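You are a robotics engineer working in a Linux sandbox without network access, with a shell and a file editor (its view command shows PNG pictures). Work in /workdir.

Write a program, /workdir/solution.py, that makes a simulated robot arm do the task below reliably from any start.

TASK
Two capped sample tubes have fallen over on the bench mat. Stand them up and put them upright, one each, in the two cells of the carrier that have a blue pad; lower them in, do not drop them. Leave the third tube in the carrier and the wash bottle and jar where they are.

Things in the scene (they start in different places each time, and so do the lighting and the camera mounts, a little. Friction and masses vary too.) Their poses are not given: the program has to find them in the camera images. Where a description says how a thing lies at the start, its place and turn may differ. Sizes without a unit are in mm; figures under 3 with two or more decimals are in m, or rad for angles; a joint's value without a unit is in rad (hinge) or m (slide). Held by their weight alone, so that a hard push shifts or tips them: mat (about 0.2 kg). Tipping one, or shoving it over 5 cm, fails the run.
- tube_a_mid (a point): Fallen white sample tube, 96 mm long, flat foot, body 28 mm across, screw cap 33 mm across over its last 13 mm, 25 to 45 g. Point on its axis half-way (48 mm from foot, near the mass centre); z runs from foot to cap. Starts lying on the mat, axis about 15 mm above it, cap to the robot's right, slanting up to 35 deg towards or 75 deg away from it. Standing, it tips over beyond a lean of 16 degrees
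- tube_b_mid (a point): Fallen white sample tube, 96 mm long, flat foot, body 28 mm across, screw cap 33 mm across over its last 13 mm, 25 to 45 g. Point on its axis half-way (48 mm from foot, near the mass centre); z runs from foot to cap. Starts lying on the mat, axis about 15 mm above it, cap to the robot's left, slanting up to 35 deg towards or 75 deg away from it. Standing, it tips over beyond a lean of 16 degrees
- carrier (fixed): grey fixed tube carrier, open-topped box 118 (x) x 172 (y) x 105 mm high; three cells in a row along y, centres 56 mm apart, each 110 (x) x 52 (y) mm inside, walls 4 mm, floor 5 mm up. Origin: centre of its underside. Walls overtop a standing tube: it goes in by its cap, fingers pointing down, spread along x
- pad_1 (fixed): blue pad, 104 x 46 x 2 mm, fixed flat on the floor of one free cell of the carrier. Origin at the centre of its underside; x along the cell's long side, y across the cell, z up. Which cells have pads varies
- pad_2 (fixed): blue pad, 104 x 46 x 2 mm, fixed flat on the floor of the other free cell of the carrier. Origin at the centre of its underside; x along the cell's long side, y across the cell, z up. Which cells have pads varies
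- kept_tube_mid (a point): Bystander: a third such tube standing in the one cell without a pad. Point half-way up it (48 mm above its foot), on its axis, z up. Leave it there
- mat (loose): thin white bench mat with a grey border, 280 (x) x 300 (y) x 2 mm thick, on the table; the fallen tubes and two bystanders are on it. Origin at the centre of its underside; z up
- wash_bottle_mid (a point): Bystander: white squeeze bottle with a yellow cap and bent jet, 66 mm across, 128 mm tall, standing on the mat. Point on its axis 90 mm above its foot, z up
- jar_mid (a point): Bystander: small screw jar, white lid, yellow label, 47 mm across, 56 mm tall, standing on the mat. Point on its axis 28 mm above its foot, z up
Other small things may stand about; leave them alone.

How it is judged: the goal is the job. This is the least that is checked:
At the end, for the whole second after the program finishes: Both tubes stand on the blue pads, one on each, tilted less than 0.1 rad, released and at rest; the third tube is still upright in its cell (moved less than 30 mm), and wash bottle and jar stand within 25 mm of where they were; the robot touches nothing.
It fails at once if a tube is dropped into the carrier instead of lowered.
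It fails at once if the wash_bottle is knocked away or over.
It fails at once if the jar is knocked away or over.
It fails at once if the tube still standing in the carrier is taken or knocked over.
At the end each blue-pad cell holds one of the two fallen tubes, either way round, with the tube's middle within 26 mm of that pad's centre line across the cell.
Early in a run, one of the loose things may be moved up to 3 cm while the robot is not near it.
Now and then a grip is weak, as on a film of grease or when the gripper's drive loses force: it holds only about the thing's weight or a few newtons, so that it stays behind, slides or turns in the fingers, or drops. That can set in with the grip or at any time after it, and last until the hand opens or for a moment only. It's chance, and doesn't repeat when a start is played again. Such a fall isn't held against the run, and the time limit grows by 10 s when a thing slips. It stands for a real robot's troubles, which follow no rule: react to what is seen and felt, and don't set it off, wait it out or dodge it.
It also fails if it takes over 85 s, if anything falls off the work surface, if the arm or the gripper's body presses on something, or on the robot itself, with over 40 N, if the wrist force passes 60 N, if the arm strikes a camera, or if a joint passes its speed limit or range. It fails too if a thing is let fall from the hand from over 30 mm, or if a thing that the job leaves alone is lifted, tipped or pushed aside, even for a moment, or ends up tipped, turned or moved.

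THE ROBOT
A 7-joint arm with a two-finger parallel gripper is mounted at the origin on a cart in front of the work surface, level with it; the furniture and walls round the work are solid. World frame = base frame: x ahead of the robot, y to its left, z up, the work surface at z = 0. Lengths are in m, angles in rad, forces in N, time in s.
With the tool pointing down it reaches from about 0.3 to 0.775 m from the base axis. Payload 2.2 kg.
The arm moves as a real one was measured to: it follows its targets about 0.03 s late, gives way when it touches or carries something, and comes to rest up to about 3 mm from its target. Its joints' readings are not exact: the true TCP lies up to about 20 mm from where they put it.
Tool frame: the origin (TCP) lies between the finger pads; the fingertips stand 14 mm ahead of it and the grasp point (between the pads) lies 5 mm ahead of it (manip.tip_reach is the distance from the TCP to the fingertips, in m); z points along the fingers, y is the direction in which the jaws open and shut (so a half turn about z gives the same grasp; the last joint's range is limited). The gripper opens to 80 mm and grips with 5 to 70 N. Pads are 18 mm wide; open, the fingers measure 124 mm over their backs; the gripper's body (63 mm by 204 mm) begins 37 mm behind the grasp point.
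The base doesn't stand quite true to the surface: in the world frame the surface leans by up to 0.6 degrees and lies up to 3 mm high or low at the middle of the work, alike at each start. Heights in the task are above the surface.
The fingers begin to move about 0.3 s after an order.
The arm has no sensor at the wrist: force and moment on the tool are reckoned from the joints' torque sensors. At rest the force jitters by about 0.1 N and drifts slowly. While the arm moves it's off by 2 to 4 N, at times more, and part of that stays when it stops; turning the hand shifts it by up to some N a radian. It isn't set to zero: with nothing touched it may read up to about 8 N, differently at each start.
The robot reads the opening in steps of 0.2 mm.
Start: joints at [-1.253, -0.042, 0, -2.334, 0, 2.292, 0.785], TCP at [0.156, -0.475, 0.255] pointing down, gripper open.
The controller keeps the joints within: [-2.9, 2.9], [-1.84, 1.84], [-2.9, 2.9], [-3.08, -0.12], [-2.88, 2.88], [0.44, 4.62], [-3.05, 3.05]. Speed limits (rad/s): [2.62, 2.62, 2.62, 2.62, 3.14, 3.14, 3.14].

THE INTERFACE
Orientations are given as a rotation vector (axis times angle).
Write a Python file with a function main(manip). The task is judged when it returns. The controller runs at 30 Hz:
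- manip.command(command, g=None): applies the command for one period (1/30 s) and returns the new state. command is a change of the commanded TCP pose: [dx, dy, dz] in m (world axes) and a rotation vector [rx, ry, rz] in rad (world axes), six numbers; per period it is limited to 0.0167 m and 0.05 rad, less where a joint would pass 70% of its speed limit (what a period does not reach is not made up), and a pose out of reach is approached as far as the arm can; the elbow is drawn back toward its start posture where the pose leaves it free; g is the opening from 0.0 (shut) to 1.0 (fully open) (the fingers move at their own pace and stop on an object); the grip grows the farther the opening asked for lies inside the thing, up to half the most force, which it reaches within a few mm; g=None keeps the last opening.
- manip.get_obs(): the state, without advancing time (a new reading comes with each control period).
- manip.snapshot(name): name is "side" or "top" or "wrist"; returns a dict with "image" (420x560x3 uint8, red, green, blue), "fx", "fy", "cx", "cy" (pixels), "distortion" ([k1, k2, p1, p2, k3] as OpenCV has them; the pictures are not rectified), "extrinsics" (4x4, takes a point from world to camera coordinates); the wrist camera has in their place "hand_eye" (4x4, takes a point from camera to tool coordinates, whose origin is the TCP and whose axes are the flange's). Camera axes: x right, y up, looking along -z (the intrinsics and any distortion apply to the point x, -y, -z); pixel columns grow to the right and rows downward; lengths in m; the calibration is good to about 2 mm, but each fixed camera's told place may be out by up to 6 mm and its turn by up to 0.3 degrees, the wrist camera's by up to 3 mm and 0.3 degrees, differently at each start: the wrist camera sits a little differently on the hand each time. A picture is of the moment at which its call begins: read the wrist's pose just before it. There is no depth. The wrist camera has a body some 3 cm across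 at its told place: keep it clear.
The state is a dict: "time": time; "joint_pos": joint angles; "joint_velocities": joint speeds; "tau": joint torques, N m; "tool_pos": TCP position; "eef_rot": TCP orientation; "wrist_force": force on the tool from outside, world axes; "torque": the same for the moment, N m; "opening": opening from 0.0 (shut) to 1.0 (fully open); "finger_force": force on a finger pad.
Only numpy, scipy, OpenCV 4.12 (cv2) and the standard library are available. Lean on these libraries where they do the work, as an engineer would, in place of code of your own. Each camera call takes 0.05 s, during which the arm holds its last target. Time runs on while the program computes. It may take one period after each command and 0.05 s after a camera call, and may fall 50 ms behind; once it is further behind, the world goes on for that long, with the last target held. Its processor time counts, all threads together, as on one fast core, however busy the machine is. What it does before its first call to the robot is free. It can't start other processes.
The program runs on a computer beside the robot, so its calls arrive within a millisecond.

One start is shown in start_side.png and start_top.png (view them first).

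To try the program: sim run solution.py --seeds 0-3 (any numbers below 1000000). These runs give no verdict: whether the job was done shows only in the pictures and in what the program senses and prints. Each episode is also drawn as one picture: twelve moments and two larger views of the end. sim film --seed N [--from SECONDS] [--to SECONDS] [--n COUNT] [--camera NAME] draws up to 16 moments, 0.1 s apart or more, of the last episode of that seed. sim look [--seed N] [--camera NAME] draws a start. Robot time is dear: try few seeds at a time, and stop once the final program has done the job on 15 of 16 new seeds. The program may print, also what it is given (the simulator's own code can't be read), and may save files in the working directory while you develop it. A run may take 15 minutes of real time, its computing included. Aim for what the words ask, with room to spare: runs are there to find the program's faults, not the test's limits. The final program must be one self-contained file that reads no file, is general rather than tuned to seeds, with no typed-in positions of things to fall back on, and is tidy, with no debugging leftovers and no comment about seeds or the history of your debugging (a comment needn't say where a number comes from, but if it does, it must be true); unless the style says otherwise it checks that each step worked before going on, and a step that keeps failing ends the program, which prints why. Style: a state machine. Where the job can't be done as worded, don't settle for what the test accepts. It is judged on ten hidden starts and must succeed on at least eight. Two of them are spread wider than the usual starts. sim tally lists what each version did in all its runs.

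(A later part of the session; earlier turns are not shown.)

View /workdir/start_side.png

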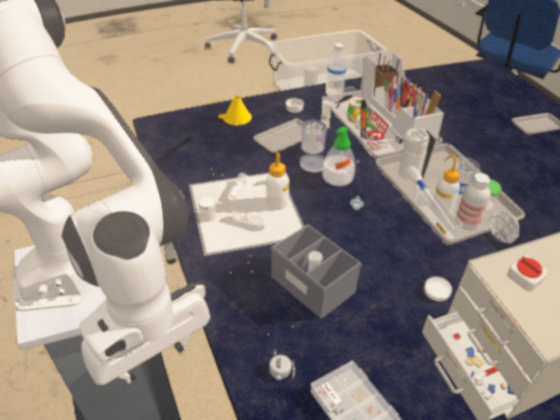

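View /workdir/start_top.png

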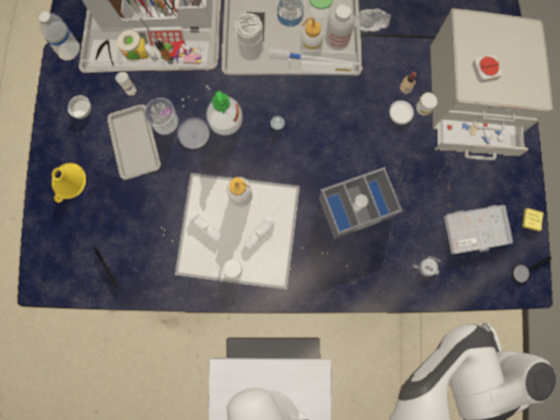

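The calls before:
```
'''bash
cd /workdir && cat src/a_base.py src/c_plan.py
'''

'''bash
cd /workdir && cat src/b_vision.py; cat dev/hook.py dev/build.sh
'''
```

```text
"""Stand two fallen sample tubes up and lower them onto the blue pads of the carrier.

A lying tube is gripped with the hand leaning over its cap, turned upright and set down on a free patch of the
bench. It is then gripped again from above, by its cap, and lowered into a cell until it touches.

The fixed cameras give the rough layout; whatever has to be exact comes from the wrist camera.
Its pictures of the mat's outline and the carrier's rim also calibrate the arm as the job goes on.
Positions are in the bench frame: the base frame, corrected so that the bench is at z = 0.
The state machine is the class Job at the end of the file.
"""
from collections import Counter, deque
from dataclasses import dataclass
from enum import Enum, auto
from functools import cached_property
from itertools import pairwise, product

import cv2
import numpy as np
from scipy.ndimage import uniform_filter1d
from scipy.spatial.transform import Rotation

cv2.setNumThreads(1)

# Things (m)
TUBE_HALF, BODY_RADIUS, CAP_RADIUS, CAP_LENGTH = 0.048, 0.014, 0.0165, 0.013
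LYING_HEIGHT = 0.015
LYING_SLOPE = (CAP_RADIUS - BODY_RADIUS) / (2 * TUBE_HALF - CAP_LENGTH)
MAT_HALF, MAT_TOP = np.array([0.140, 0.150]), 0.002
CARRIER_HALF, CARRIER_TOP, WALL = np.array([0.059, 0.086]), 0.105, 0.004
CELLS, CELL_PITCH, PAD_TOP = (-1, 0, 1), 0.056, 0.007
JAR_RADIUS, JAR_TOP = 0.0235, 0.056 + MAT_TOP
BOTTLE_RADIUS, BOTTLE_TOP = 0.033, 0.128 + MAT_TOP
JET_REACH, JET_TOP = 0.055, 0.180

# Robot
PERIOD = 1 / 30
MAX_OPENING = 0.080
GRASP_AHEAD = 0.005
ELBOW_RETURN = 0.86  # 1/s, the measured rate at which the controller draws the third joint to zero
JOINT_SPEED = np.array([2.62, 2.62, 2.62, 2.62, 3.14, 3.14, 3.14])
LINKS = [(0, 0.333, 0), (0, 0, -90), (0, 0.316, 90), (0.0825, 0, 90),  # modified DH: a, d, alpha
         (-0.0825, 0.384, -90), (0, 0, 90), (0.088, 0, 90)]
UP = np.array([0.0, 0.0, 1.0])

# How the job is done
SPEED, TURN_SPEED, JOINT_SHARE = 0.42, 1.3, 0.55  # m/s, rad/s, share of the joints' speed limits
CLOSE_SPEED = 0.13  # with the fingers around a tube or inside the carrier
PICK_OPENING, CAP_OPENING, RELEASE_OPENING = 0.056, 0.064, 0.052
LEAST_GAP, GOOD_GAP, BENCH_GAP = 0.008, 0.035, 0.014  # clearances
APPROACH, RETREAT = 0.075, 0.055  # straight runs along the fingers, to and from a tube
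GRIP_ABOVE_AXIS = 0.003  # keeps the fingertips off the mat
CAP_GRIP = 0.041  # height of the grasp point above a standing tube's middle
FIRM_GRIP = 12  # N
FAINT_FIT, CLEAR_FIT, SURE_FIT = 0.2, 0.3, 0.36  # qualities of a tube's fit to a picture
SURPRISE_FIT = 0.43  # needed to believe that a dropped tube has landed upright


# ---------------------------------------------------------------- geometry and kinematics

def transform(shift=(0, 0, 0), turn=(0, 0, 0)):
    """4x4 transform(s) from translation(s) and rotation vector(s)."""
    shift, turn = np.broadcast_arrays(np.asarray(shift, float), np.asarray(turn, float))
    out = np.zeros(shift.shape[:-1] + (4, 4))
    out[..., :3, :3] = Rotation.from_rotvec(turn.copy()).as_matrix()
    out[..., :3, 3] = shift
    out[..., 3, 3] = 1
    return out


def apply(frames, points):
    """Points (n, 3) taken through transform(s) (..., 4, 4)."""
    return points @ frames[..., :3, :3].swapaxes(-1, -2) + frames[..., None, :3, 3]


def difference(goal, start):
    """Translation and rotation vector, in world axes, that take pose(s) start to goal."""
    turn = Rotation.from_matrix(goal[..., :3, :3] @ start[..., :3, :3].swapaxes(-1, -2))
    return np.concatenate([goal[..., :3, 3] - start[..., :3, 3], turn.as_rotvec()], -1)


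def heading(yaw):
    return np.stack([np.cos(yaw), np.sin(yaw), np.zeros(np.shape(yaw))], -1)


def unit(vectors):
    return vectors / (np.linalg.norm(vectors, axis=-1, keepdims=True) + 1e-12)


def wrap(angle):
    return (angle + np.pi) % (2 * np.pi) - np.pi


def flat_frame(place):
    """Transform of a thing that stands on the bench at (x, y, yaw)."""
    place = np.asarray(place, float)
    return transform(place * [1, 1, 0], place * UP)


def inside(points, place, half):
    """Whether points lie over the rectangle of the given half sizes at (x, y, yaw)."""
    local = (points[..., :2] - place[:2]) @ flat_frame(place)[:2, :2]
    return (np.abs(local) < half).all(-1)


def hand_frame(hand):
    """Tool pose(s) of hand pose(s): (x, y, z) of the grasp point, yaw, pitch.

    The jaws always move horizontally. Pitch 0 has the fingers pointing down and the camera on the
    side that yaw points to; with a positive pitch the hand leans over to that side.
    """
    yaw, pitch = hand[..., 3], hand[..., 4:5]
    out = np.zeros(hand.shape[:-1] + (4, 4))
    out[..., :3, 0] = np.cos(pitch) * heading(yaw) - np.sin(pitch) * UP
    out[..., :3, 1] = heading(yaw - np.pi / 2)
    out[..., :3, 2] = -np.sin(pitch) * heading(yaw) - np.cos(pitch) * UP
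    out[..., :3, 3] = hand[..., :3] - GRASP_AHEAD * out[..., :3, 2]
    out[..., 3, 3] = 1
    return out


def shifted(hand, shift):
    out = np.array(hand, float)
    out[..., :3] += shift
    return out


def backed_off(hand, distance):
    """The hand pose drawn back along the fingers."""
    return shifted(hand, -distance * hand_frame(hand)[..., :3, 2])


def raised_to(hand, height):
    return shifted(hand, np.maximum(height - hand[..., 2:3], 0) * UP)


LINK_FRAMES = [transform((a, 0, 0), (np.radians(alpha), 0, 0)) @ transform((0, 0, d))
               for a, d, alpha in LINKS]
TOOL_ON_LAST_LINK = transform((0, 0, 0.2056), (0, 0, -np.pi / 4))


def link_frames(joints):
    """Poses (..., 8, 4, 4) of the seven links and the tool."""
    spin = np.zeros(joints.shape + (4, 4))
    spin[..., 0, 0] = spin[..., 1, 1] = np.cos(joints)
    spin[..., 1, 0] = np.sin(joints)
    spin[..., 0, 1] = -spin[..., 1, 0]
    spin[..., 2, 2] = spin[..., 3, 3] = 1
    frames = [np.eye(4)]
    for i, link in enumerate(LINK_FRAMES):
        frames.append(frames[-1] @ link @ spin[..., i, :, :])
    return np.stack(frames[1:] + [frames[-1] @ TOOL_ON_LAST_LINK], -3)


def follow(joints, goal, seconds):
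    """Predicts the joints after the controller has made a short step to the tool pose goal."""
    frames = link_frames(joints)
    axes, origins = frames[..., :7, :3, 2], frames[..., :3, 3]
    rows = np.concatenate([np.cross(axes, origins[..., 7:, :] - origins[..., :7, :]), axes], -1)
    jacobian = rows.swapaxes(-1, -2)
    pull = np.zeros(joints.shape + (1,))
    pull[..., 2, 0] = -joints[..., 2] * (1 - np.exp(-ELBOW_RETURN * seconds))
    error = difference(goal, frames[..., 7, :, :])[..., None] - jacobian @ pull
    step = pull + rows @ np.linalg.solve(jacobian @ rows + 1e-4 * np.eye(6), error)
    return joints + step[..., 0]


# ---------------------------------------------------------------- obstacles

def bench_and_clutter(view):
    """Masks of a fixed camera's picture: the bench's extent, and the things on it."""
    red, green, blue = cv2.split(cv2.blur(view.image, (3, 3)))
    dark_blue = ((blue > 1.05 * red) & (red < 110)).astype(np.uint8)
    _, labels, stats, _ = cv2.connectedComponentsWithStats(cv2.erode(dark_blue, np.ones((3, 3))))
    areas = stats[:, cv2.CC_STAT_AREA]
    cloth = (labels > 0) & (areas[labels] > 0.12 * areas[1:].max())
    hull = cv2.convexHull(cv2.findNonZero(cloth.astype(np.uint8)))
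    bench = cv2.erode(cv2.fillConvexPoly(np.zeros_like(red), hull, 1), np.ones((19, 19)))
    bright = np.maximum(red, green) > np.median(green[cloth]) + 45
    dark = blue < 0.72 * cv2.medianBlur(blue, 15)
    return bench, cv2.morphologyEx(bench * (bright | dark), cv2.MORPH_OPEN, np.ones((2, 2)))


def box_corners(place, half, height):
    return apply(flat_frame(place), lattice((-half[0], half[0]), (-half[1], half[1]), (0, height)))


class Obstacles:
    """What the robot must not touch, as a stack of horizontal distance maps."""
    STEP, LAYER, HEADROOM = 0.004, 0.01, 0.008
    XS, YS = np.arange(0.1, 1.0, STEP), np.arange(-0.7, 0.7, STEP)
    LEVELS = np.arange(0, 0.3, LAYER)

    def __init__(self, top, side, mat, carrier):
        self.grid = lattice(self.XS, self.YS, [0]).reshape(len(self.XS), -1, 3)
        bench, clutter = bench_and_clutter(top)
        known = [box_corners(mat, MAT_HALF + 0.018, MAT_TOP),
                 box_corners(carrier, CARRIER_HALF + 0.015, CARRIER_TOP)]
        bottle = find_bottle(top, mat)
        if bottle is not None:
            known.append(box_corners(bottle * [1, 1, 0], (0.055, 0.055), JET_TOP))
        for corners in known:
            cv2.fillConvexPoly(clutter, cv2.convexHull(top.project(corners).astype(np.int32)), 0)
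        _, labels, stats, _ = cv2.connectedComponentsWithStats(clutter)
        clutter[stats[labels, cv2.CC_STAT_AREA] < 20] = 0  # crumbs

        # Unknown things fill the space that neither fixed camera sees through.
        side_bench, side_clutter = bench_and_clutter(side)
        hidden = cv2.dilate(side_clutter, np.ones((5, 5))) | (1 - side_bench)
        self.clutter = np.zeros((len(self.LEVELS),) + self.grid.shape[:2], bool)
        self.clutter[0] = top.sample(clutter, self.grid)
        for k, level in enumerate(self.LEVELS[:-2]):
            points = self.grid + level * UP
            filled = top.sample(clutter, points) & side.sample(hidden, points)
            self.clutter[k + 1] = self.clutter[k] & filled
        self.to_bench_edge = self.distances(top.sample(bench, self.grid) == 0)
        self.to_clutter = self.distances(self.clutter[0])
        self.jar = self.bottle = self.jet = self.maps = None

    def distances(self, filled):
        return self.STEP * cv2.distanceTransform((~filled).astype(np.uint8), cv2.DIST_L2, 5)

    def index(self, points):
        """Layer, row and column of points."""
        cells = ((points[..., 2] / self.LAYER), (points[..., 0] - self.XS[0]) / self.STEP + 0.5,
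                 (points[..., 1] - self.YS[0]) / self.STEP + 0.5)
        return tuple(c.astype(int).clip(0, n - 1) for c, n in zip(cells, self.clutter.shape))

    def locate_bystanders(self, view, mat):
        """Places the bottle, its jet and the jar by a picture of the whole mat."""
        bottle = find_bottle(view, mat)
        jar = None if bottle is None else find_jar(view, mat, bottle)
        if jar is None:
            return False
        around = level_grid((0, 0, 0), JET_REACH, self.STEP).reshape(-1, 3)
        around = around[np.linalg.norm(around, axis=1) < JET_REACH] + bottle * [1, 1, 0]
        points = around + np.arange(BOTTLE_TOP, JET_TOP, 0.005)[:, None, None] * UP
        possible = yellowest(view, points) | ~view.sees(points)
        self.bottle, self.jar, self.jet = bottle, jar, points[possible]
        return True

    def rebuild(self, carrier, tubes):
        """Makes the maps anew, with the given tubes among the obstacles."""
        def disc(centre, radius):
            return np.linalg.norm(self.grid[..., :2] - centre[:2], axis=-1) < radius + self.STEP / 2

        prisms = [(inside(self.grid, carrier, CARRIER_HALF + self.STEP / 2), CARRIER_TOP)]
        for tube in tubes:
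            half = (CAP_RADIUS if tube.standing else TUBE_HALF, CAP_RADIUS)
            place = np.r_[tube.mid[:2], tube.yaw]
            prisms.append((inside(self.grid, place, half), 2 * tube.mid[2]))
        filled = self.clutter.copy()
        if self.jar is not None:
            prisms += [(disc(self.jar, JAR_RADIUS), JAR_TOP),
                       (disc(self.bottle, BOTTLE_RADIUS), BOTTLE_TOP)]
            for lift in (-self.HEADROOM, 0, self.HEADROOM):
                filled[self.index(self.jet + lift * UP)] = True
        for footprint, height in prisms:
            filled[self.LEVELS < height + self.HEADROOM] |= footprint
        self.maps = np.array([self.distances(layer).clip(max=0.3) for layer in filled])

    def clearance(self, points):
        return self.maps[self.index(points)]


# ---------------------------------------------------------------- planning

SAFE_JOINTS = np.array([[-2.6, -1.2, -2.6, -2.97, -2.72, 1.05, -2.93],
                        [2.6, 1.6, 2.6, -0.5, 2.72, 4.2, 2.93]])
EASY_JOINTS = np.array([[-1.6, -0.6, -0.8, -2.8, -1.7, 1.35, -2.7],
                        [1.6, 1.3, 0.8, -0.9, 1.7, 3.0, 2.7]])
ARM_SPHERES = [(5, (0, 0, 0), 0.055), (4, (0, 0.07, 0), 0.06), (4, (0, 0.07, -0.1), 0.05),
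               (4, (0, 0, -0.22), 0.065)]  # link index, centre, radius


def hand_points(camera, opening):
    """Points on the surface of the fingers, hand, camera and wrist, in the tool frame."""
    body = lattice(np.linspace(-1, 1, 4), np.linspace(-1, 1, 12), np.linspace(-1, 1, 4))
    body = body[(np.abs(body) == 1).any(1)] * (0.0315, 0.102, 0.033) - 0.065 * UP
    finger = np.array([(x, opening / 2 + y, z) for x in (-0.01, 0.01)
                       for y, z in ((0, 0.013), (0.011, 0.013), (0.017, -0.01), (0.022, -0.025))])
    wrist = 0.048 * RING[::3] - np.linspace(0.12, 0.28, 5)[:, None, None] * UP
    handle = lattice((-0.022, 0.022), (0.07, 0.1), (-0.115, -0.145))
    lens = camera + 0.016 * lattice(*[(-1, 1)] * 3)
    return np.vstack([body, finger, finger * (1, -1, 1), wrist.reshape(-1, 3), handle, lens])


def held_points(tube):
    """Points around a tube that is given in the tool frame."""
    frame = np.array([np.cross(tube.axis, (0, 1, 0)), (0, 1, 0), tube.axis])
    rings = CAP_RADIUS * RING[::6] + np.linspace(-TUBE_HALF, TUBE_HALF, 4)[:, None, None] * UP
    return tube.mid + rings.reshape(-1, 3) @ frame


def hand_pose(position, yaw, pitch):
    angles = np.broadcast_arrays(yaw, pitch, position[..., 0])[:2]
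    return np.concatenate([position, np.stack(angles, -1)], -1)


def wound(yaw, position):
    """The yaw, plus or minus whole turns, that suits the range of the last joint."""
    middle = np.arctan2(position[..., 1], position[..., 0]) + np.pi / 4
    return middle + wrap(yaw - middle)


def arch(start, goal, height):
    """Waypoints up, across and down. Wide turns are made with the fingers pointing nearly down,
    which keeps the wrist away from its singularity."""
    up, over = np.broadcast_arrays(raised_to(start, height), raised_to(goal, height))
    turn = over[..., 3] - up[..., 3]
    wide = np.clip(np.abs(turn) / 0.8 - 1, 0, 1)
    across = [up + share * (over - up) for share in (0.25, 0.75)]
    for hand, lead in zip(across, (-0.1, 0.1)):
        hand[..., 3] += lead * wide * turn
        hand[..., 4] *= 1 - 0.75 * wide
    return [up, *across, over, goal]


def hand_holding(point, position, yaw, pitch):
    """Hand pose(s) that put a point of the tool frame at the position(s)."""
    hand = hand_pose(position, yaw, pitch)
    return shifted(hand, position - apply(hand_frame(hand), point[None])[..., 0, :])


def cell_yaws(carrier):
    """The two yaws of the hand at which the jaws spread along the carrier's cells."""
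    return carrier[2] + np.array([np.pi / 2, -np.pi / 2])


@dataclass
class Paths:
    """A batch of predicted motions; arrays have the shape (sample, path, ...)."""
    hands: np.ndarray
    joints: np.ndarray
    times: np.ndarray
    reachable: np.ndarray  # per path
    arrivals: list  # the sample at each waypoint

    @property
    def strain(self):
        """The cost of leaving the joints' easy ranges, in seconds."""
        return 3 * np.abs(self.joints - self.joints.clip(*EASY_JOINTS)).max(0).sum(-1)


def predict(joints, waypoints, speeds=SPEED):
    """How the arm would follow straight lines through waypoints, each (5,) or (paths, 5)."""
    speeds = np.broadcast_to(speeds, len(waypoints) - 1)
    waypoints = np.broadcast_arrays(*[np.atleast_2d(hand) for hand in waypoints])
    count = len(waypoints[0])
    hands, track, times = [waypoints[0]], [np.tile(joints, (count, 1))], [np.zeros(count)]
    reachable, arrivals = np.ones(count, bool), [0]
    for start, goal, speed in zip(waypoints, waypoints[1:], speeds):
        seconds = np.maximum(np.linalg.norm((goal - start)[:, :3], axis=1) / speed,
                             np.linalg.norm((goal - start)[:, 3:], axis=1) / TURN_SPEED)
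        steps = int(seconds.max() / 0.07) + 2
        for hand in np.linspace(start, goal, steps + 1)[1:]:
            track.append(follow(track[-1], hand_frame(hand), seconds / steps))
            joint_time = (np.abs(track[-1] - track[-2]) / JOINT_SPEED).max(1) / JOINT_SHARE
            times.append(times[-1] + np.maximum(seconds / steps, joint_time))
            hands.append(hand)
        arrivals.append(len(hands) - 1)
        miss = difference(hand_frame(goal), link_frames(track[-1])[:, 7])
        reachable &= np.linalg.norm(miss[:, :3], axis=1) < 0.008
    low, high = np.minimum(SAFE_JOINTS[0], joints - 0.05), np.maximum(SAFE_JOINTS[1], joints + 0.05)
    track = np.array(track)
    reachable &= ((track > low) & (track < high)).all((0, 2))
    return Paths(np.array(hands), track, np.array(times), reachable, arrivals)


def crowding(gaps):
    """The cost of small clearances, in seconds that are worth spending to avoid them."""
    return np.where(gaps < LEAST_GAP, np.inf, (np.maximum(GOOD_GAP - gaps, 0) / 0.007) ** 2)


@dataclass
class Grip:
    hand: np.ndarray
    held: Tube  # how the tube will lie in the tool frame
    askew: bool
    opening: float  # of the fingers on their way in


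class Planner:
    """Chooses routes, grasps and places to set a tube down."""

    def __init__(self, obstacles, camera):
        self.obstacles, self.camera = obstacles, camera
        points = hand_points(camera, 0)
        self.body = points[points[:, 2] < -0.03]  # everything but the fingers

    def shape(self, opening, held=None):
        points = hand_points(self.camera, opening)
        return points if held is None else np.vstack([points, held_points(held)])

    def hand_gap(self, hands, shape):
        return self.obstacles.clearance(apply(hand_frame(hands), shape)).min(-1)

    def gaps(self, paths, shape):
        """Clearance (sample, path) of hand and forearm from things, bench and the robot's base."""
        points = apply(hand_frame(paths.hands), shape)
        gap = np.minimum(self.obstacles.clearance(points),
                         np.hypot(points[..., 0], points[..., 1]) - 0.15).min(-1)
        frames = link_frames(paths.joints)
        for link, centre, radius in ARM_SPHERES:
            bottom = apply(frames[..., link, :, :], np.array([centre]))[..., 0, :] - radius * UP
            gap = np.minimum.reduce([gap, bottom[..., 2], self.obstacles.clearance(bottom) - radius])
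        return np.where(paths.reachable, gap, -1)

    def route(self, joints, lead, goals, shape):
        """Waypoints and speeds from the lead-in's end to the best of the goals, or None."""
        heights = np.array([0, 0.13, 0.17, 0.21, 0.25, 0.29, 0.33])
        goals = np.atleast_2d(goals)
        goals, heights = np.repeat(goals, len(heights), 0), np.tile(heights, len(goals))[:, None]
        starts = np.broadcast_to(lead[-1], goals.shape)
        legs = arch(starts, goals, heights)
        paths = predict(predict(joints, lead).joints[-1, 0], [starts] + legs)
        gaps = self.gaps(paths, shape)
        # Corners get rounded, so the top of a route must be free somewhat lower down as well.
        sunk = paths.hands.copy()
        floor = np.minimum(sunk[..., 2], np.maximum(starts[:, 2], goals[:, 2]))
        sunk[..., 2] = np.maximum(sunk[..., 2] - 0.03, floor)
        gaps = np.minimum(gaps, self.hand_gap(sunk, shape))
        leg_gaps = np.array([gaps[a:b + 1].min(0) for a, b in pairwise(paths.arrivals)])
        # Rising out of a tight place may be tight itself.
        leg_gaps[0] = np.where(leg_gaps[0] >= gaps[0].clip(0, LEAST_GAP / 3),
                               leg_gaps[0].clip(LEAST_GAP), -1)
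        cost = paths.times[-1] + paths.strain + crowding(leg_gaps).sum(0)
        best = cost.argmin()
        if np.isinf(cost[best]):
            return None
        speeds = np.interp(leg_gaps[:, best], (2 * LEAST_GAP, GOOD_GAP), (CLOSE_SPEED, SPEED))
        return [leg[best] for leg in legs], list(speeds)

    def can_stand(self, held):
        """Whether the hand stays clear of the bench when the held tube stands on it."""
        lowest = ((self.shape(PICK_OPENING) - held.mid) @ held.axis).min() + TUBE_HALF
        return lowest > BENCH_GAP and abs(held.upright_pitch) < 1.5

    def grasp(self, joints, start, tube):
        """The best Grip on a lying tube, or None.

        Leaning over the cap keeps the wrist off the bench once the tube is upright. Where the wide
        hand has no room square to the tube, it comes in askew, and the closing jaws swing the tube
        most of the way into line. Grips with which it cannot be stood up serve to take it out of a tight place.
        """
        skews = (20, -20, 34, -34, 48, -48)
        options = [*product((45, 35, 25, 15, 5), [0.040], [0]),  # lean, place along the tube, skew
                   *product((32, 25, 15, 8), [0.013], [0]),
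                   *product((0, -20, -35), (-0.028, 0), [0]),
                   *product((32, 20, 0, -20), [0.011], skews),
                   *product((10, 0, -20, -32), [-0.011], skews)]
        grips, costs = [], []
        for (lean, along, skew), side in product(options, (1, -1)):
            point, yaw = tube.mid + along * tube.axis, tube.yaw + np.radians(skew)
            hand = hand_pose(point + GRIP_ABOVE_AXIS * UP, wound(yaw + (side < 0) * np.pi, point),
                             side * np.radians(lean))
            held = Tube(point - along * lying_axis(yaw), lying_axis(yaw)).seen_from(hand_frame(hand))
            clear_of_palm = held_points(held)[:, 2].min() > -0.029
            if clear_of_palm and apply(hand_frame(hand), self.body)[:, 2].min() > BENCH_GAP:
                grips.append(Grip(hand, held, skew != 0, min(PICK_OPENING + 0.0006 * abs(skew), MAX_OPENING)))
                costs.append(0.035 * (45 - max(lean, 0)) + 2 * (lean < 10) + 0.02 * abs(skew)
                             + 20 * abs(along)
                             + 7 * (skew != 0 or not self.can_stand(held)))
        hands = np.array([grip.hand for grip in grips])
        runs = np.array([backed_off(hands, back) for back in np.linspace(0, APPROACH, 7)])
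        gaps = np.array([min(self.hand_gap(runs[:, i], self.shape(grip.opening)).min(),
                             self.hand_gap(runs[:, i], held_points(grip.held)).min() + 0.01)
                         for i, grip in enumerate(grips)])
        free = np.flatnonzero(gaps >= LEAST_GAP)
        if len(free) == 0:
            return None
        ready = runs[-1, free]
        paths = predict(joints, [start, *arch(start, ready, 0.27), hands[free]])
        gaps = np.minimum(gaps[free], self.gaps(paths, self.body)[paths.arrivals[-3]:].min(0))
        costs = np.array(costs)[free] + paths.times[-1] + paths.strain + crowding(gaps)
        return grips[free[costs.argmin()]] if np.isfinite(costs.min()) else None

    def cap_grips(self, joints, start, mid, cell, carrier):
        """The two grips on a standing tube's cap, the better one for getting to its cell first."""
        grips, ends = (hand_pose(np.tile(point + CAP_GRIP * UP, (2, 1)), cell_yaws(carrier), 0)
                       for point in (mid, cell))
        paths = predict(joints, [start, *arch(start, grips, 0.2), *arch(grips, ends, 0.25)])
        gap = self.gaps(paths, self.body)[paths.arrivals[-7]:].min(0)
        return grips[np.argsort(paths.times[-1] + paths.strain + crowding(gap))]

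    def set_down(self, joints, start, held, mat, carrier, upright):
        """Hand pose that rests the held tube, upright or lying, in a roomy place; or None."""
        spots = self.obstacles.grid[::7, ::7].reshape(-1, 3)
        on_mat, reach = inside(spots, mat, MAT_HALF - 0.05), np.linalg.norm(spots, axis=1)
        room = np.minimum(self.obstacles.clearance(spots),
                          self.obstacles.to_bench_edge[self.obstacles.index(spots)[1:]])
        level = on_mat | ~inside(spots, mat, MAT_HALF + (0.035 if upright else 0.06))
        costs = (0.7 * on_mat + 25 * np.maximum(0.13 - room, 0)
                 + upright * np.linalg.norm(spots[:, :2] - carrier[:2], axis=1) / SPEED
                 + 10 * np.maximum(np.abs(reach - 0.53) - 0.05, 0))
        usable = np.flatnonzero(level & (room > 0.07) & (reach > 0.37) & (reach < 0.68))
        pitch = held.upright_pitch
        if not upright:
            pitch -= np.sign(pitch) * (np.pi / 2 - LYING_SLOPE)
        spots = spots + (MAT_TOP * on_mat + (TUBE_HALF if upright else LYING_HEIGHT))[:, None] * UP
        yaws = np.radians(np.arange(0, 360, 20))
        which = np.repeat(usable, len(yaws))
        hands = hand_holding(held.mid, spots[which], wound(np.tile(yaws, len(usable)), spots[which]), pitch)

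        shape = self.shape(CAP_OPENING)
        if upright:
            next_grips = [hand_pose(spots[usable] + CAP_GRIP * UP, yaw, 0) for yaw in cell_yaws(carrier)]
            next_gap = self.hand_gap(np.array(next_grips), shape).min(0).repeat(len(yaws))
        else:
            cap_yaws = hands[:, 3] + np.pi * (held.axis[0] < 0)
            next_gap = self.hand_gap(hand_pose(spots[which], cap_yaws, 0.55), shape[::2])
        gap = np.minimum.reduce([next_gap, self.hand_gap(hands, shape[::2]),
                                 self.hand_gap(backed_off(hands, RETREAT), shape[1::2])])
        turning = np.abs(hands[:, 3] - start[3]) + np.abs(hands[:, 3:4] - cell_yaws(carrier)).min(1)
        costs = (costs[which] + 0.6 * turning / TURN_SPEED + crowding(gap - LEAST_GAP)
                 + 0.5 * np.linalg.norm(hands[:, :2] - start[:2], axis=1) / SPEED)
        # Whether the arm can reach a pose depends most on its yaw: try the best spots of each.
        ranked = np.argsort(costs.reshape(-1, len(yaws)), 0) * len(yaws) + np.arange(len(yaws))
        for batch in (ranked[:13:4], ranked[1::5], ranked[3::5]):
            batch = batch[np.isfinite(costs[batch])]
            if len(batch) == 0:
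                continue
            goals, away = hands[batch], backed_off(hands[batch], RETREAT)
            paths = predict(joints, [start, *arch(start, goals, 0.22), away, raised_to(away, 0.17)])
            gap = self.gaps(paths, shape)[paths.arrivals[-4]:].min(0)
            crosses_carrier = inside(paths.hands, carrier, CARRIER_HALF + 0.02).any(0)
            total = (costs[batch] + paths.times[-1] + paths.strain + crowding(gap - LEAST_GAP)
                     + 1.5 * crosses_carrier)  # a tube dropped in there is out of reach
            if np.isfinite(total.min()):
                return goals[total.argmin()]
        return None
```

```text
# ---------------------------------------------------------------- pictures

class View:
    """A picture and the pose of the camera that took it."""

    def __init__(self, shot, camera=None):
        self.image = shot["image"]
        self.focal = np.array([shot["fx"], shot["fy"]])
        self.centre = np.array([shot["cx"], shot["cy"]])
        self.distortion = shot["distortion"]
        self.fields = {}
        self.place(np.linalg.inv(shot["extrinsics"]) if camera is None else camera)

    def place(self, camera):
        self.axes = camera[:3, :3] * [1, -1, -1]
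        self.eye = camera[:3, 3]

    def project(self, points):
        """Pixels of points; cv2.projectPoints also builds Jacobians, too slow for the searches."""
        k1, k2, p1, p2, k3 = self.distortion
        x, y, z = ((points - self.eye).reshape(-1, 3) @ self.axes).T
        z = np.maximum(z, 1e-3)
        x, y = x / z, y / z
        r2 = np.minimum(x * x + y * y, 1.2)
        gain = 1 + r2 * (k1 + r2 * (k2 + r2 * k3)) + 2 * (p1 * y + p2 * x)
        pixels = np.stack([x * gain + p2 * r2, y * gain + p1 * r2], -1) * self.focal + self.centre
        return pixels.reshape(points.shape[:-1] + (2,))

    def sees(self, points):
        pixels = self.project(points)
        return ((pixels > 2) & (pixels < np.array(self.image.shape[1::-1]) - 3)).all(-1)

    def sample(self, picture, points):
        """Values of a picture at an array (rows, columns, 3) of points."""
        pixels = self.project(points).astype(np.float32)
        return cv2.remap(picture, pixels, None, cv2.INTER_LINEAR, borderMode=cv2.BORDER_REPLICATE)

    @cached_property
    def brightness(self):
        """Logarithm of the red channel, in which the bench and the pads are darkest."""
        return np.log(self.image[..., 0].astype(np.float32) + 20)

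    @cached_property
    def gradients(self):
        smooth = cv2.GaussianBlur(self.image.astype(np.float32), (0, 0), 0.7)
        gx, gy = cv2.Scharr(smooth, -1, 1, 0) / 32, cv2.Scharr(smooth, -1, 0, 1) / 32
        mean = np.full((1, 3), 1 / 3)
        xx, yy, xy = (cv2.transform(g, mean) for g in (gx * gx, gy * gy, gx * gy))
        return np.dstack([xx - yy, 2 * xy]), (xx + yy)[..., None] + 1e-6

    def edge_field(self, blur):
        """Edge directions as double-angle vectors, whose length saturates with the contrast."""
        if blur not in self.fields:
            doubled, energy = self.gradients
            field = doubled / (energy + 2.5 * np.sqrt(energy) + 1)
            self.fields[blur] = cv2.GaussianBlur(field, (0, 0), blur)
        return self.fields[blur]

    def edge_match(self, field, points, tangents):
        """From -1 to 1: how clearly an edge runs through each point along its tangent."""
        pixels = self.project(points)
        dx, dy = np.moveaxis(self.project(points + 1e-4 * tangents) - pixels, -1, 0)
        found = cv2.remap(field, pixels.astype(np.float32), None, cv2.INTER_LINEAR)
        along = found[..., 0] * (dy * dy - dx * dx) - found[..., 1] * 2 * dx * dy
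        return along / (dx * dx + dy * dy + 1e-12)


def lattice(*values):
    """Rows with every combination of the given values."""
    return np.stack(np.meshgrid(*values, indexing="ij"), -1).reshape(-1, len(values))


def level_grid(centre, half, step):
    """A horizontal square of points, rows along x and columns along y."""
    ticks = np.arange(-round(half / step), round(half / step) + 1) * step
    return np.asarray(centre) + lattice(ticks, ticks, [0]).reshape(len(ticks), -1, 3)


def moved(picture, rows, columns):
    return np.roll(picture, (-rows, -columns), (0, 1))


def box_mean(picture, rows, columns):
    return cv2.blur(picture, (columns, rows))


def sweep(plan_view, yaws, score):
    """Scores (yaw, row, column) of a filter that expects its thing to lie along the rows."""
    size = plan_view.shape[:2]
    scores = []
    for yaw in yaws:
        turn = cv2.getRotationMatrix2D(((size[0] - 1) / 2,) * 2, -np.degrees(yaw), 1)
        turned = score(cv2.warpAffine(plan_view, turn, size, borderMode=cv2.BORDER_REPLICATE), yaw)
        scores.append(cv2.warpAffine(turned, cv2.invertAffineTransform(turn), size))
    return np.array(scores)


def best_place(scores, grid, yaws):
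    k, i, j = np.unravel_index(scores.argmax(), scores.shape)
    return np.array([*grid[i, j, :2], yaws[k]]), scores[k, i, j]


def climb(view, score, starts, spread, blurs=(1.5, 1.0, 0.6)):
    """Maximises score(edge field, parameter rows) by a narrowing random search from starts."""
    random, spread = np.random.default_rng(0), np.asarray(spread, float)
    best = starts[np.argsort(-score(view.edge_field(blurs[0]), starts))[:6]]
    for blur in np.repeat(blurs, 2):
        steps = spread * random.uniform(-1, 1, (60, len(spread)))
        trials = np.vstack([best, best[np.arange(len(steps)) % len(best)] + steps])
        scores = score(view.edge_field(blur), trials)
        best, spread = trials[np.argsort(-scores)[:6]], spread * 0.7
    return best[0], scores.max()


# ---------------------------------------------------------------- mat, carrier and bystanders

def find_mat(top):
    """(x, y, yaw) of the mat, a bright rectangle in dark surroundings, or None."""
    def score(bright, _):
        inner, outer = box_mean(bright, 57, 61), box_mean(bright, 63, 67)
        return inner - (outer * 63 * 67 - inner * 57 * 61) / (63 * 67 - 57 * 61)

    bright = np.clip((top.image.min(2).astype(np.float32) - 70) / 60, 0, 1)
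    grid, yaws = level_grid((0.55, 0, MAT_TOP), 0.65, 0.005), np.radians(np.arange(-60, 61, 2))
    place, quality = best_place(sweep(top.sample(bright, grid), yaws, score), grid, yaws)
    return place if quality > 0.45 else None


def pad_colour(view):
    red, green, blue = cv2.split(cv2.blur(view.image.astype(np.float32), (3, 3)) + 5)
    return np.clip(np.minimum(green / red, blue / green) - 1.15, 0, 0.3) / 0.3


def find_carrier(top):
    """(x, y, yaw) of the carrier, a ladder of thin bright lines near pad blue, or None."""
    def score(flat, _):
        walls = flat - np.maximum(moved(flat, 0, 3), moved(flat, 0, -3))
        sides = flat - np.maximum(moved(flat, 3, 0), moved(flat, -3, 0))
        walls = box_mean(np.clip(walls, -0.1, 0.2), 57, 1)
        sides = box_mean(np.clip(sides, -0.1, 0.2), 2, 85)
        return (sum(moved(walls, 0, j) for j in (-42, -14, 14, 42))
                + moved(sides, 29, 0) + moved(sides, -28, 0)) / 6

    def has_pad_or_tube(cell):
        mouth = cell_mouth(place, cell)
        return (top.sample(pad_colour(top), mouth).mean() > 0.06
                or (top.sample(top.image[..., 0], mouth) > 130).mean() > 0.06)

    grid = level_grid((0.5, 0, CARRIER_TOP), 0.55, 0.004)
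    blue = cv2.erode(top.sample(pad_colour(top), grid), np.ones((3, 3)))
    blue[np.linalg.norm(grid[..., :2], axis=-1) > 0.82] = 0
    near = grid.reshape(-1, 3)[cv2.GaussianBlur(blue, (0, 0), 15).argmax()]
    grid, yaws = level_grid(near, 0.2, 0.002), np.radians(np.arange(-90, 90, 2))
    place, quality = best_place(sweep(top.sample(top.brightness, grid), yaws, score), grid, yaws)
    # The ladder fits nearly as well one rung further on; what is in the cells settles it.
    middle = max((0, -1, 1), key=lambda k: sum(has_pad_or_tube(k + cell) for cell in CELLS))
    return np.r_[cell_centre(place, middle, 0)[:2], place[2]] if quality > 0.04 else None


def cell_centre(carrier, cell, height):
    return apply(flat_frame(carrier), np.array([[0, cell * CELL_PITCH, height]]))[0]


def cell_mouth(carrier, cell):
    mouth = level_grid((0, 0, 0), 1, 0.1) * (0.05, 0.022, 0) + (0, cell * CELL_PITCH, CARRIER_TOP)
    return apply(flat_frame(carrier), mouth)


def find_padded_cells(view, carrier):
    """The cells through whose mouths pad blue is seen."""
    blue = pad_colour(view)
    return [cell for cell in CELLS if view.sample(blue, cell_mouth(carrier, cell)).mean() > 0.1]


RING = heading(np.linspace(0, 2 * np.pi, 36, endpoint=False))


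def circle_score(view, field, centres, radius):
    return view.edge_match(field, centres[:, None] + radius * RING, np.cross(UP, RING)).mean(1)


def find_jar(view, mat, bottle):
    """Centre of the jar's lid, the best circle of its size over the mat, or None."""
    def score(field, centres):
        return circle_score(view, field, centres, JAR_RADIUS - 0.001)

    spots = level_grid((*mat[:2], JAR_TOP), 0.2, 0.004).reshape(-1, 3)
    apart = np.linalg.norm((spots - bottle)[:, :2], axis=1) > JAR_RADIUS + BOTTLE_RADIUS
    spots = spots[inside(spots, mat, MAT_HALF) & apart]
    centre, quality = climb(view, score, spots, (0.003, 0.003, 0))
    return centre if quality > 0.45 else None


def pale_colour(view):
    red, _, blue = cv2.split(cv2.blur(view.image.astype(np.float32), (3, 3)))
    return ((red > 35) & (red > 0.65 * blue) & (blue > 0.55 * red)).astype(np.float32)


def yellowest(view, points):
    """Which of the points are the most strongly yellow; the beige floor falls well short."""
    red, _, blue = cv2.split(cv2.blur(view.image.astype(np.float32), (3, 3)))
    yellowness = view.sample((red - blue) / (red + blue + 20), points)
    return yellowness > max(0.2, 0.55 * yellowness.max())


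def find_bottle(view, mat):
    """Centre of the wash bottle's cap, the widest yellow patch over the mat, or None."""
    grid = level_grid((*mat[:2], BOTTLE_TOP - 0.01), 0.19, 0.002)
    depth = 0.002 * cv2.distanceTransform(yellowest(view, grid).astype(np.uint8), cv2.DIST_L2, 5)
    depth[~inside(grid, mat, MAT_HALF + 0.01)] = 0
    return grid[depth > 0.9 * depth.max()].mean(0) if depth.max() > 0.01 else None


# ---------------------------------------------------------------- tubes

@dataclass
class Tube:
    mid: np.ndarray
    axis: np.ndarray  # from foot to cap
    quality: float = 0.0

    @property
    def standing(self):
        return self.axis[2] > 0.5

    @property
    def yaw(self):
        return np.arctan2(self.axis[1], self.axis[0])

    @property
    def upright_pitch(self):
        """For a tube given in the tool frame: the hand's pitch at which it stands upright."""
        return np.arctan2(-self.axis[0], -self.axis[2])

    def seen_from(self, frame):
        return Tube((self.mid - frame[:3, 3]) @ frame[:3, :3], self.axis @ frame[:3, :3])


def lying_axis(yaw):
    return unit(heading(yaw) + LYING_SLOPE * UP)


TOP_RIM, CONE_RIM = (0.0475, 0.0155), (-0.0325, 0.0124)  # height from the middle, radius


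def tube_edges():
    """Rows of (height from the middle, radius, angle from the camera, runs crosswise, weight)."""
    rows = []
    for height, side in product(np.linspace(-0.045, 0.031, 10), (-1.48, 1.48)):  # sides
        rows += [(height, 0.0133, side, 0, 1.3), (height, 0.0175, side, 0, -0.5)]
    for height, angle in product((0.009, 0.017, 0.025), (-0.9, -0.45, 0.45, 0.9)):  # plain shading
        rows.append((height, 0.0133, angle, 0, 0.6))
    for height, angle in product((0.0385, 0.0415, 0.0445), np.linspace(-1.48, 1.48, 8)):  # cap ribs
        rows.append((height, 0.016, angle, 0, 1))
    for angle in np.linspace(-1, 1, 6):
        for height, radius in (TOP_RIM, (0.035, 0.016), (-0.048, 0.013)):  # cap and foot
            rows += [(height, radius, angle, 1, 1), (height, radius, angle + np.pi, 1, 0.7)]
        rows += [(*CONE_RIM, angle + half, 1, 0.6) for half in (0, np.pi)]  # inner cone
        rows += [(height, 0.0135, angle, 1, 1.2) for height in (0.0038, -0.0183)]  # label
    return np.array(rows)


TUBE_EDGES = tube_edges()


def tube_score(view, field, mids, axes):
    """How well the sides, rims and cap ribs of each supposed tube match the picture's edges."""
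    height, radius, angle, rim, weight = TUBE_EDGES.T
    across = unit(np.cross(axes, view.eye - mids))
    frames = np.stack([np.cross(across, axes), across, axes], 1)
    points = np.c_[radius * np.cos(angle), radius * np.sin(angle), height] @ frames
    tangents = np.c_[-rim * np.sin(angle), rim * np.cos(angle), 1 - rim] @ frames
    return view.edge_match(field, mids[:, None] + points, tangents) @ weight / weight.clip(0).sum()


def fit_lying_tube(view, mid, yaw):
    """The lying tube that fits best near a guess that may be 2 cm out lengthwise, 1 cm across."""
    def score(field, rows):
        return tube_score(view, field, rows[:, :3], lying_axis(rows[:, 3]))

    steps = lattice(np.linspace(-0.02, 0.02, 17), np.linspace(-0.01, 0.01, 9), (-0.1, 0, 0.1))
    rows = np.c_[mid + steps[:, :2] @ heading(yaw + np.array([0, np.pi / 2])), yaw + steps[:, 2]]
    row, quality = climb(view, score, rows, (0.0025, 0.0025, 0, 0.08))
    return Tube(row[:3], lying_axis(row[3]), quality)


def fit_standing_tube(view, mids):
    """The standing tube that fits best, searched from the given places of its middle."""
    def round_top(field, rows):
        return circle_score(view, field, rows + TOP_RIM[0] * UP, TOP_RIM[1])

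    def score(field, rows):
        sides = tube_score(view, field, rows, np.tile(UP, (len(rows), 1)))
        return 0.5 * sides + 0.5 * round_top(field, rows)

    likely = np.argsort(-round_top(view.edge_field(1.5), mids))[:300]
    mid, quality = climb(view, score, mids[likely], (0.002, 0.002, 0))
    return Tube(mid, UP, quality)


def fit_held_tube(view, pitches, rolls, alongs, asides):
    """The best-fitting tube in the fingers, in the tool frame.

    It is searched within ranges (low, high) of its upright pitch, its roll towards a finger, the
    grasp point's place along it, and the distance by which its axis misses that point.
    """
    def tubes(rows):
        pitch, roll, along, aside, y = rows.clip(low, high).T
        axes = unit(np.c_[-np.sin(pitch), roll, -np.cos(pitch)])
        gripped = np.c_[aside * np.cos(pitch), y, GRASP_AHEAD - aside * np.sin(pitch)]
        return gripped - along[:, None] * axes, axes

    def score(field, rows):
        mids, axes = tubes(rows)
        first = unit(np.cross(axes, (0, 1, 0)))
        frames = np.stack([first, np.cross(axes, first), axes], 1)
        total = 0.6 * tube_score(view, field, mids, axes)
        for height, radius in (TOP_RIM, CONE_RIM):
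            points = (mids + height * axes)[:, None] + radius * RING @ frames
            match = view.edge_match(field, points, np.cross(UP, RING) @ frames)
            total += 0.2 * np.where(view.sees(points), match, CLEAR_FIT).mean(1)
        return total

    low, high = np.array([pitches, rolls, alongs, asides, (-0.003, 0.003)]).T
    counts = np.ceil((high - low) / (0.08, 0.14, 0.0045, 0.0045, 0.007)).astype(int)
    starts = low + (high - low) * lattice(*[(np.arange(n) + 0.5) / n for n in counts])
    row, quality = climb(view, score, starts, (0.06, 0.08, 0.003, 0.003, 0.002), (4, 3, 2, 1.5, 1))
    mids, axes = tubes(row[None])
    return Tube(mids[0], axes[0], quality)


def find_slip(view, held, on_cap, suspected):
    """The tube's new pose in the tool frame if it has clearly turned or slid, else None."""
    offset, both = GRASP_AHEAD * UP - held.mid, np.array([-1, 1])
    along, aside = offset @ held.axis, offset @ np.cross(held.axis, (0, 1, 0))
    rolls = (0.18 if on_cap else 0.03) * both  # the pads do not hold the short cap quite square
    kept = fit_held_tube(view, held.upright_pitch + 0.09 * both, rolls, along + 0.005 * both,
                         aside + 0.005 * both)
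    if kept.quality > SURE_FIT:
        return None
    alongs = (0.032, 0.05) if on_cap else (-0.003, 0.028)
    free = fit_held_tube(view, (-1.7, 1.7), rolls, alongs, 0.006 * both)
    needed = kept.quality + 0.05 if suspected else max(kept.quality + 0.11, CLEAR_FIT)
    return free if free.quality > needed else None


def find_lying_tubes(view, mat, centre, half, tries):
    """Lying tubes, best first: pale bands of lengthwise shading, checked against the 3D model."""
    def score(field, yaw):
        along = box_mean(field @ np.float32([np.cos(2 * yaw), np.sin(2 * yaw)]), 23, 5)
        parts = [moved(along, i, j) for i in (-12, 12) for j in (-5, 5)]
        return np.min(parts, 0) + np.mean(parts, 0)

    grid = level_grid((*centre[:2], LYING_HEIGHT + MAT_TOP), half + 0.06, 0.002)
    doubled, energy = view.gradients
    faint = cv2.GaussianBlur(doubled / (energy + 1.5) * pale_colour(view)[..., None], (0, 0), 1)
    field = np.dstack([view.edge_match(faint, grid, heading(yaw)) for yaw in (0, np.pi / 4)])
    yaws = np.radians(np.arange(0, 180, 6))
    scores = sweep(field.astype(np.float32), yaws, score)
    tubes = []
    for _ in range(tries):
        place, _ = best_place(scores, grid, yaws)
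        scores[:, inside(grid, place, (0.05, 0.014))] = 0
        mid = np.r_[place[:2], LYING_HEIGHT + MAT_TOP * inside(place, mat, MAT_HALF)]
        fits = [fit_lying_tube(view, mid, place[2] + flip) for flip in (0, np.pi)]
        tubes.append(max(fits, key=lambda tube: tube.quality))
    tubes.sort(key=lambda tube: -tube.quality)
    return [tube for i, tube in enumerate(tubes)
            if not any(inside(tube.mid, np.r_[better.mid[:2], better.yaw], (0.08, 0.027))
                       for better in tubes[:i])]


# ---------------------------------------------------------------- calibration

def outline(segments, height, count):
    """Points along segments ((x0, y0), (x1, y1)) and the directions to their left."""
    share = np.linspace(0.06, 0.94, count)[:, None]
    ends = [(np.array([*a, height]), np.array([*b, height])) for a, b in segments]
    return (np.vstack([a + share * (b - a) for a, b in ends]),
            np.repeat([np.cross(UP, unit(b - a)) for a, b in ends], count, 0))


def rectangle(x, y):
    corners = [(x, y), (-x, y), (-x, -y), (x, -y)]
    return list(zip(corners, corners[1:] + corners[:1]))


RIM_X, RIM_Y = CARRIER_HALF - WALL / 2
DIVIDERS = [((-RIM_X, y), (RIM_X, y)) for y in (-CELL_PITCH / 2, CELL_PITCH / 2)]
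MAT_OUTLINE = outline(rectangle(*MAT_HALF), MAT_TOP, 30)
CARRIER_OUTLINE = outline(rectangle(RIM_X, RIM_Y) + DIVIDERS, CARRIER_TOP - 0.001, 16)


class Calibration:
    """Iterated Kalman filter for the arm's errors and the places of the mat and the carrier."""
    JOINTS, BASE, MOUNT, PASSING = slice(0, 7), slice(7, 13), slice(13, 19), slice(19, 25)
    MAT, CARRIER = slice(25, 28), slice(28, 31)
    PASSING_SIGMA = np.repeat([0.001, 0.002], 3)  # camera pose error of a single picture

    def __init__(self, mat, carrier):
        self.state = np.r_[np.zeros(25), mat, carrier]
        sigma = np.r_[[0.008] * 7, 1e-4, 1e-4, 0.004, 0.006, 0.006, 1e-4, [0.002] * 3, [0.003] * 3,
                      self.PASSING_SIGMA, [0.004, 0.004, 0.02] * 2]
        self.covariance = np.diag(sigma ** 2)
        for axis in (0, 1):  # the top camera's own error is common to both landmarks
            both = [self.MAT.start + axis, self.CARRIER.start + axis]
            self.covariance[np.ix_(both, both)] += 0.004 ** 2

    @property
    def mat(self):
        return self.state[self.MAT]

    @property
    def carrier(self):
        return self.state[self.CARRIER]

    def tool(self, joints, state=None):
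        """The tool's true pose in the bench frame, given the joint readings."""
        state = self.state if state is None else state
        base = transform(*np.split(state[..., self.BASE], 2, -1))
        return base @ link_frames(joints + state[..., self.JOINTS])[..., 7, :, :]

    def mount(self, hand_eye, state=None):
        """The wrist camera's pose in the tool frame."""
        state = self.state if state is None else state
        return hand_eye @ transform(*np.split(state[..., self.MOUNT], 2, -1))

    def camera(self, joints, hand_eye, state):
        passing = transform(*np.split(state[..., self.PASSING], 2, -1))
        return self.tool(joints, state) @ self.mount(hand_eye, state) @ passing

    def doubt_mat(self):
        """Allows for the mat having been moved."""
        self.covariance[self.MAT, self.MAT] += np.diag([0.02, 0.02, 0.05]) ** 2

    def register(self, shot, joints, landmarks):
        """Learns from the landmarks (MAT, CARRIER) in a wrist picture; returns its View and
        whether any of them was recognised."""
        self.state[self.PASSING] = 0
        self.covariance[self.PASSING] = self.covariance[:, self.PASSING] = 0
        self.covariance[self.PASSING, self.PASSING] = np.diag(self.PASSING_SIGMA ** 2)
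        view = View(shot, self.camera(joints, shot["hand_eye"], self.state))
        return view, any([self.update(view, joints, shot["hand_eye"], mark) for mark in landmarks])

    def update(self, view, joints, hand_eye, landmark):
        """Fits one landmark's lines, and keeps the result only if enough of them are met."""
        points, lefts = MAT_OUTLINE if landmark == self.MAT else CARRIER_OUTLINE
        state, prior = self.state, np.linalg.inv(self.covariance)
        nudges = 1e-5 * np.eye(len(state) + 1, len(state), -1)
        for slide, reach in ((0.03, 0.005), (0, 0.004), (0, 0.003), (0, 0.002)):
            frames = flat_frame((state + nudges)[:, landmark])
            cameras = self.camera(joints, hand_eye, state + nudges)
            view.place(cameras[0])
            normals = lefts @ frames[0, :3, :3].T
            hits, clear = self.trace(view, landmark, apply(frames[0], points), normals, slide, reach)
            # A hit and its line span a plane through the camera; the model point belongs in it.
            rays = hits - view.eye
            planes = unit(np.cross(rays, np.cross(UP, normals))) @ cameras[0, :3, :3]
            planes *= view.focal[0] / np.linalg.norm(rays, axis=1, keepdims=True)
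            misses = (apply(np.linalg.inv(cameras) @ frames, points) * planes).sum(-1)[:, clear]
            slopes = (misses[1:] - misses[0]).T / 1e-5
            target = slopes @ (state - self.state) - misses[0]
            left = misses[0]
            for scale in (20, 6, 2, 1) if slide else (2, 1, 0.7):
                weighted = slopes.T / (1 + (left / scale) ** 2)
                information = prior + weighted @ slopes
                step = np.linalg.solve(information, weighted @ target)
                left = slopes @ step - target
            state = self.state + step
        met = (np.abs(left) < 1.5).sum()
        good = met >= max(20, 0.4 * view.sees(hits).sum()) and step @ prior @ step < 60
        if good:
            self.state, self.covariance = state, np.linalg.inv(information)
        view.place(self.camera(joints, hand_eye, self.state))
        return good

    def trace(self, view, landmark, points, normals, slide, reach):
        """Where the landmark's lines cross the normals, after sliding it as a whole to fit."""
        step = 0.0005
        offsets = np.arange(-110, 111) * step
        probes = points[:, None] + offsets[:, None] * normals[:, None]
        profile = view.sample(view.brightness, probes)
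        if landmark == self.MAT:
            profile = box_mean(profile, 1, 5)
            strength = moved(profile, 0, 3) - moved(profile, 0, -3)
            least = 0.3
        else:
            sides = np.array([moved(box_mean(profile, 1, 3), 0, j) for j in (-6, 6)])
            strength = box_mean(profile, 1, 7) - (sides.max(0) + sides.mean(0)) / 2
            least = 0.06
        strength *= cv2.erode(view.sees(probes).astype(np.uint8), np.ones((1, 15)))
        rows = np.arange(len(points))
        ticks = np.arange(-slide, slide + 0.001, 0.003)
        shifts = lattice(ticks, ticks, ticks)
        rays = points - view.eye
        levers = normals - UP * ((rays * normals).sum(1) / rays[:, 2])[:, None]
        columns = np.rint((shifts @ levers.T - offsets[0]) / step).astype(int).clip(0, len(offsets) - 1)
        votes = box_mean(cv2.dilate(np.clip(strength, 0, 3 * least), np.ones((1, 5))), 1, 7)
        columns = columns[votes[rows, columns].sum(1).argmax()]
        strength[np.abs(offsets - offsets[columns, None]) > reach] = 0
        peaks = np.maximum(strength - 0.7 * strength.max(1, keepdims=True), 1e-9)
        return points + (peaks @ offsets / peaks.sum(1))[:, None] * normals, strength.max(1) > least



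import pickle, traceback
np.set_printoptions(precision=3,suppress=True,linewidth=170)
REC=dict(shots=[],obs=[],fits=[])
class Proxy:
    def __init__(s,m): s.m=m; s.t=0
    def get_obs(s): return s.m.get_obs()
    def command(s,c,g=None):
        o=s.m.command(c,g); REC['obs'].append((o,g,JOB[0].state.name,JOB[0].arm.hand.copy(),JOB[0].arm.target.copy())); return o
    def snapshot(s,n):
        o=s.m.get_obs(); x=s.m.snapshot(n); REC['shots'].append((n,o,x)); return x
JOB=[]
def _fit(name):
    f=globals()[name]
    def g(view,*a):
        r=f(view,*a); REC['fits'].append((name,len(REC['shots'])-1,view.axes,view.eye,r.mid,r.axis,r.quality))
        if name=='fit_held_tube': h=JOB[0].held; REC.setdefault('held',{})[len(REC['shots'])-1]=(h.mid,h.axis); print('           held q %.2f dpitch %.1f'%(r.quality,np.degrees(r.upright_pitch-h.upright_pitch)),((r.mid-h.mid)*1e3).round(1),'F %.1f'%JOB[0].arm.obs['finger_force'],'w %.1f'%(JOB[0].arm.opening*1e3))
        elif name=='fit_standing_tube': print('           standing q %.2f'%r.quality,((r.mid-a[0].mean(0))*1e3).round(1))
        elif JOB[0].state.name=='APPROACH': print('           lying q %.2f'%r.quality,((r.mid-a[0])*1e3).round(1))
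        return r
    globals()[name]=g
for n in('fit_lying_tube','fit_standing_tube','fit_held_tube'): _fit(n)
_fl=find_lying_tubes
def find_lying_tubes(*a):
    k=len(REC['fits']); r=_fl(*a); print('           cands',np.array([f[-1] for f in REC['fits'][k:]]).round(2)); return r
_g=Planner.grasp
def gr(s,*a):
    p=_g(s,*a)
    if p: print('           grip lean %.0f along %.0f skew %.0f gap %d yaw %.2f'%(np.degrees(p.hand[4]),1e3*(p.hand[:3]-a[2].mid)@a[2].axis,(p.opening-.056)/.0006,1e3*s.hand_gap(p.hand,s.shape(p.opening)),p.hand[3]))
    return p
Planner.grasp=gr
_lt=Job.loose_tubes
def lt(s,*a):
    r=_lt(s,*a); print('           seen',(s.scene.mat[:2]*1e3).round(),*[((x[:2]-s.scene.mat[:2])@flat_frame(s.scene.mat)[:2,:2]*1e3).round(1) for x in [s.obstacles.bottle,s.obstacles.jar]+[t.mid for t in r]]); return r
Job.loose_tubes=lt
_td=Arm.touch_down
def td(s,hand):
    r=_td(s,hand); print('           touch',r,'cmd dz %.1f'%((s.hand[2]-hand[2])*1e3),'true',((s.tool-hand_frame(hand))[:3,3]*1e3).round(1),hand); return r
Arm.touch_down=td
_run=Job.run
def run(s):
    JOB.append(s); _run(s); print('FINISHED %.1f'%s.arm.obs['time'])
    s.arm.jaws=.08;s.travel(s.viewpoints(s.scene.mat*[1,1,0],[.42],[0]));v,_=s.arm.look(Calibration.MAT);s.obstacles.locate_bystanders(v,s.scene.mat);s.loose_tubes(v,s.scene.mat)
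Job.run=run
_main=main
def main(m):
    try: _main(Proxy(m))
    except Exception: print(traceback.format_exc())
    finally:
        import zlib
        name='data/r_%08x.pkl'%zlib.crc32(REC['shots'][0][2]['extrinsics'].tobytes())
        if JOB: REC['cal']=JOB[0].scene.state; REC['clutter']=JOB[0].obstacles.clutter.sum(0); REC['map']=(JOB[0].obstacles.maps==0).sum(0)
        pickle.dump(REC,open(name,'wb')); print(name)
cd /workdir; cat src/a_base.py src/b_vision.py src/c_plan.py src/d_job.py > solution.py; cat solution.py dev/hook.py > dev/logged.py
```

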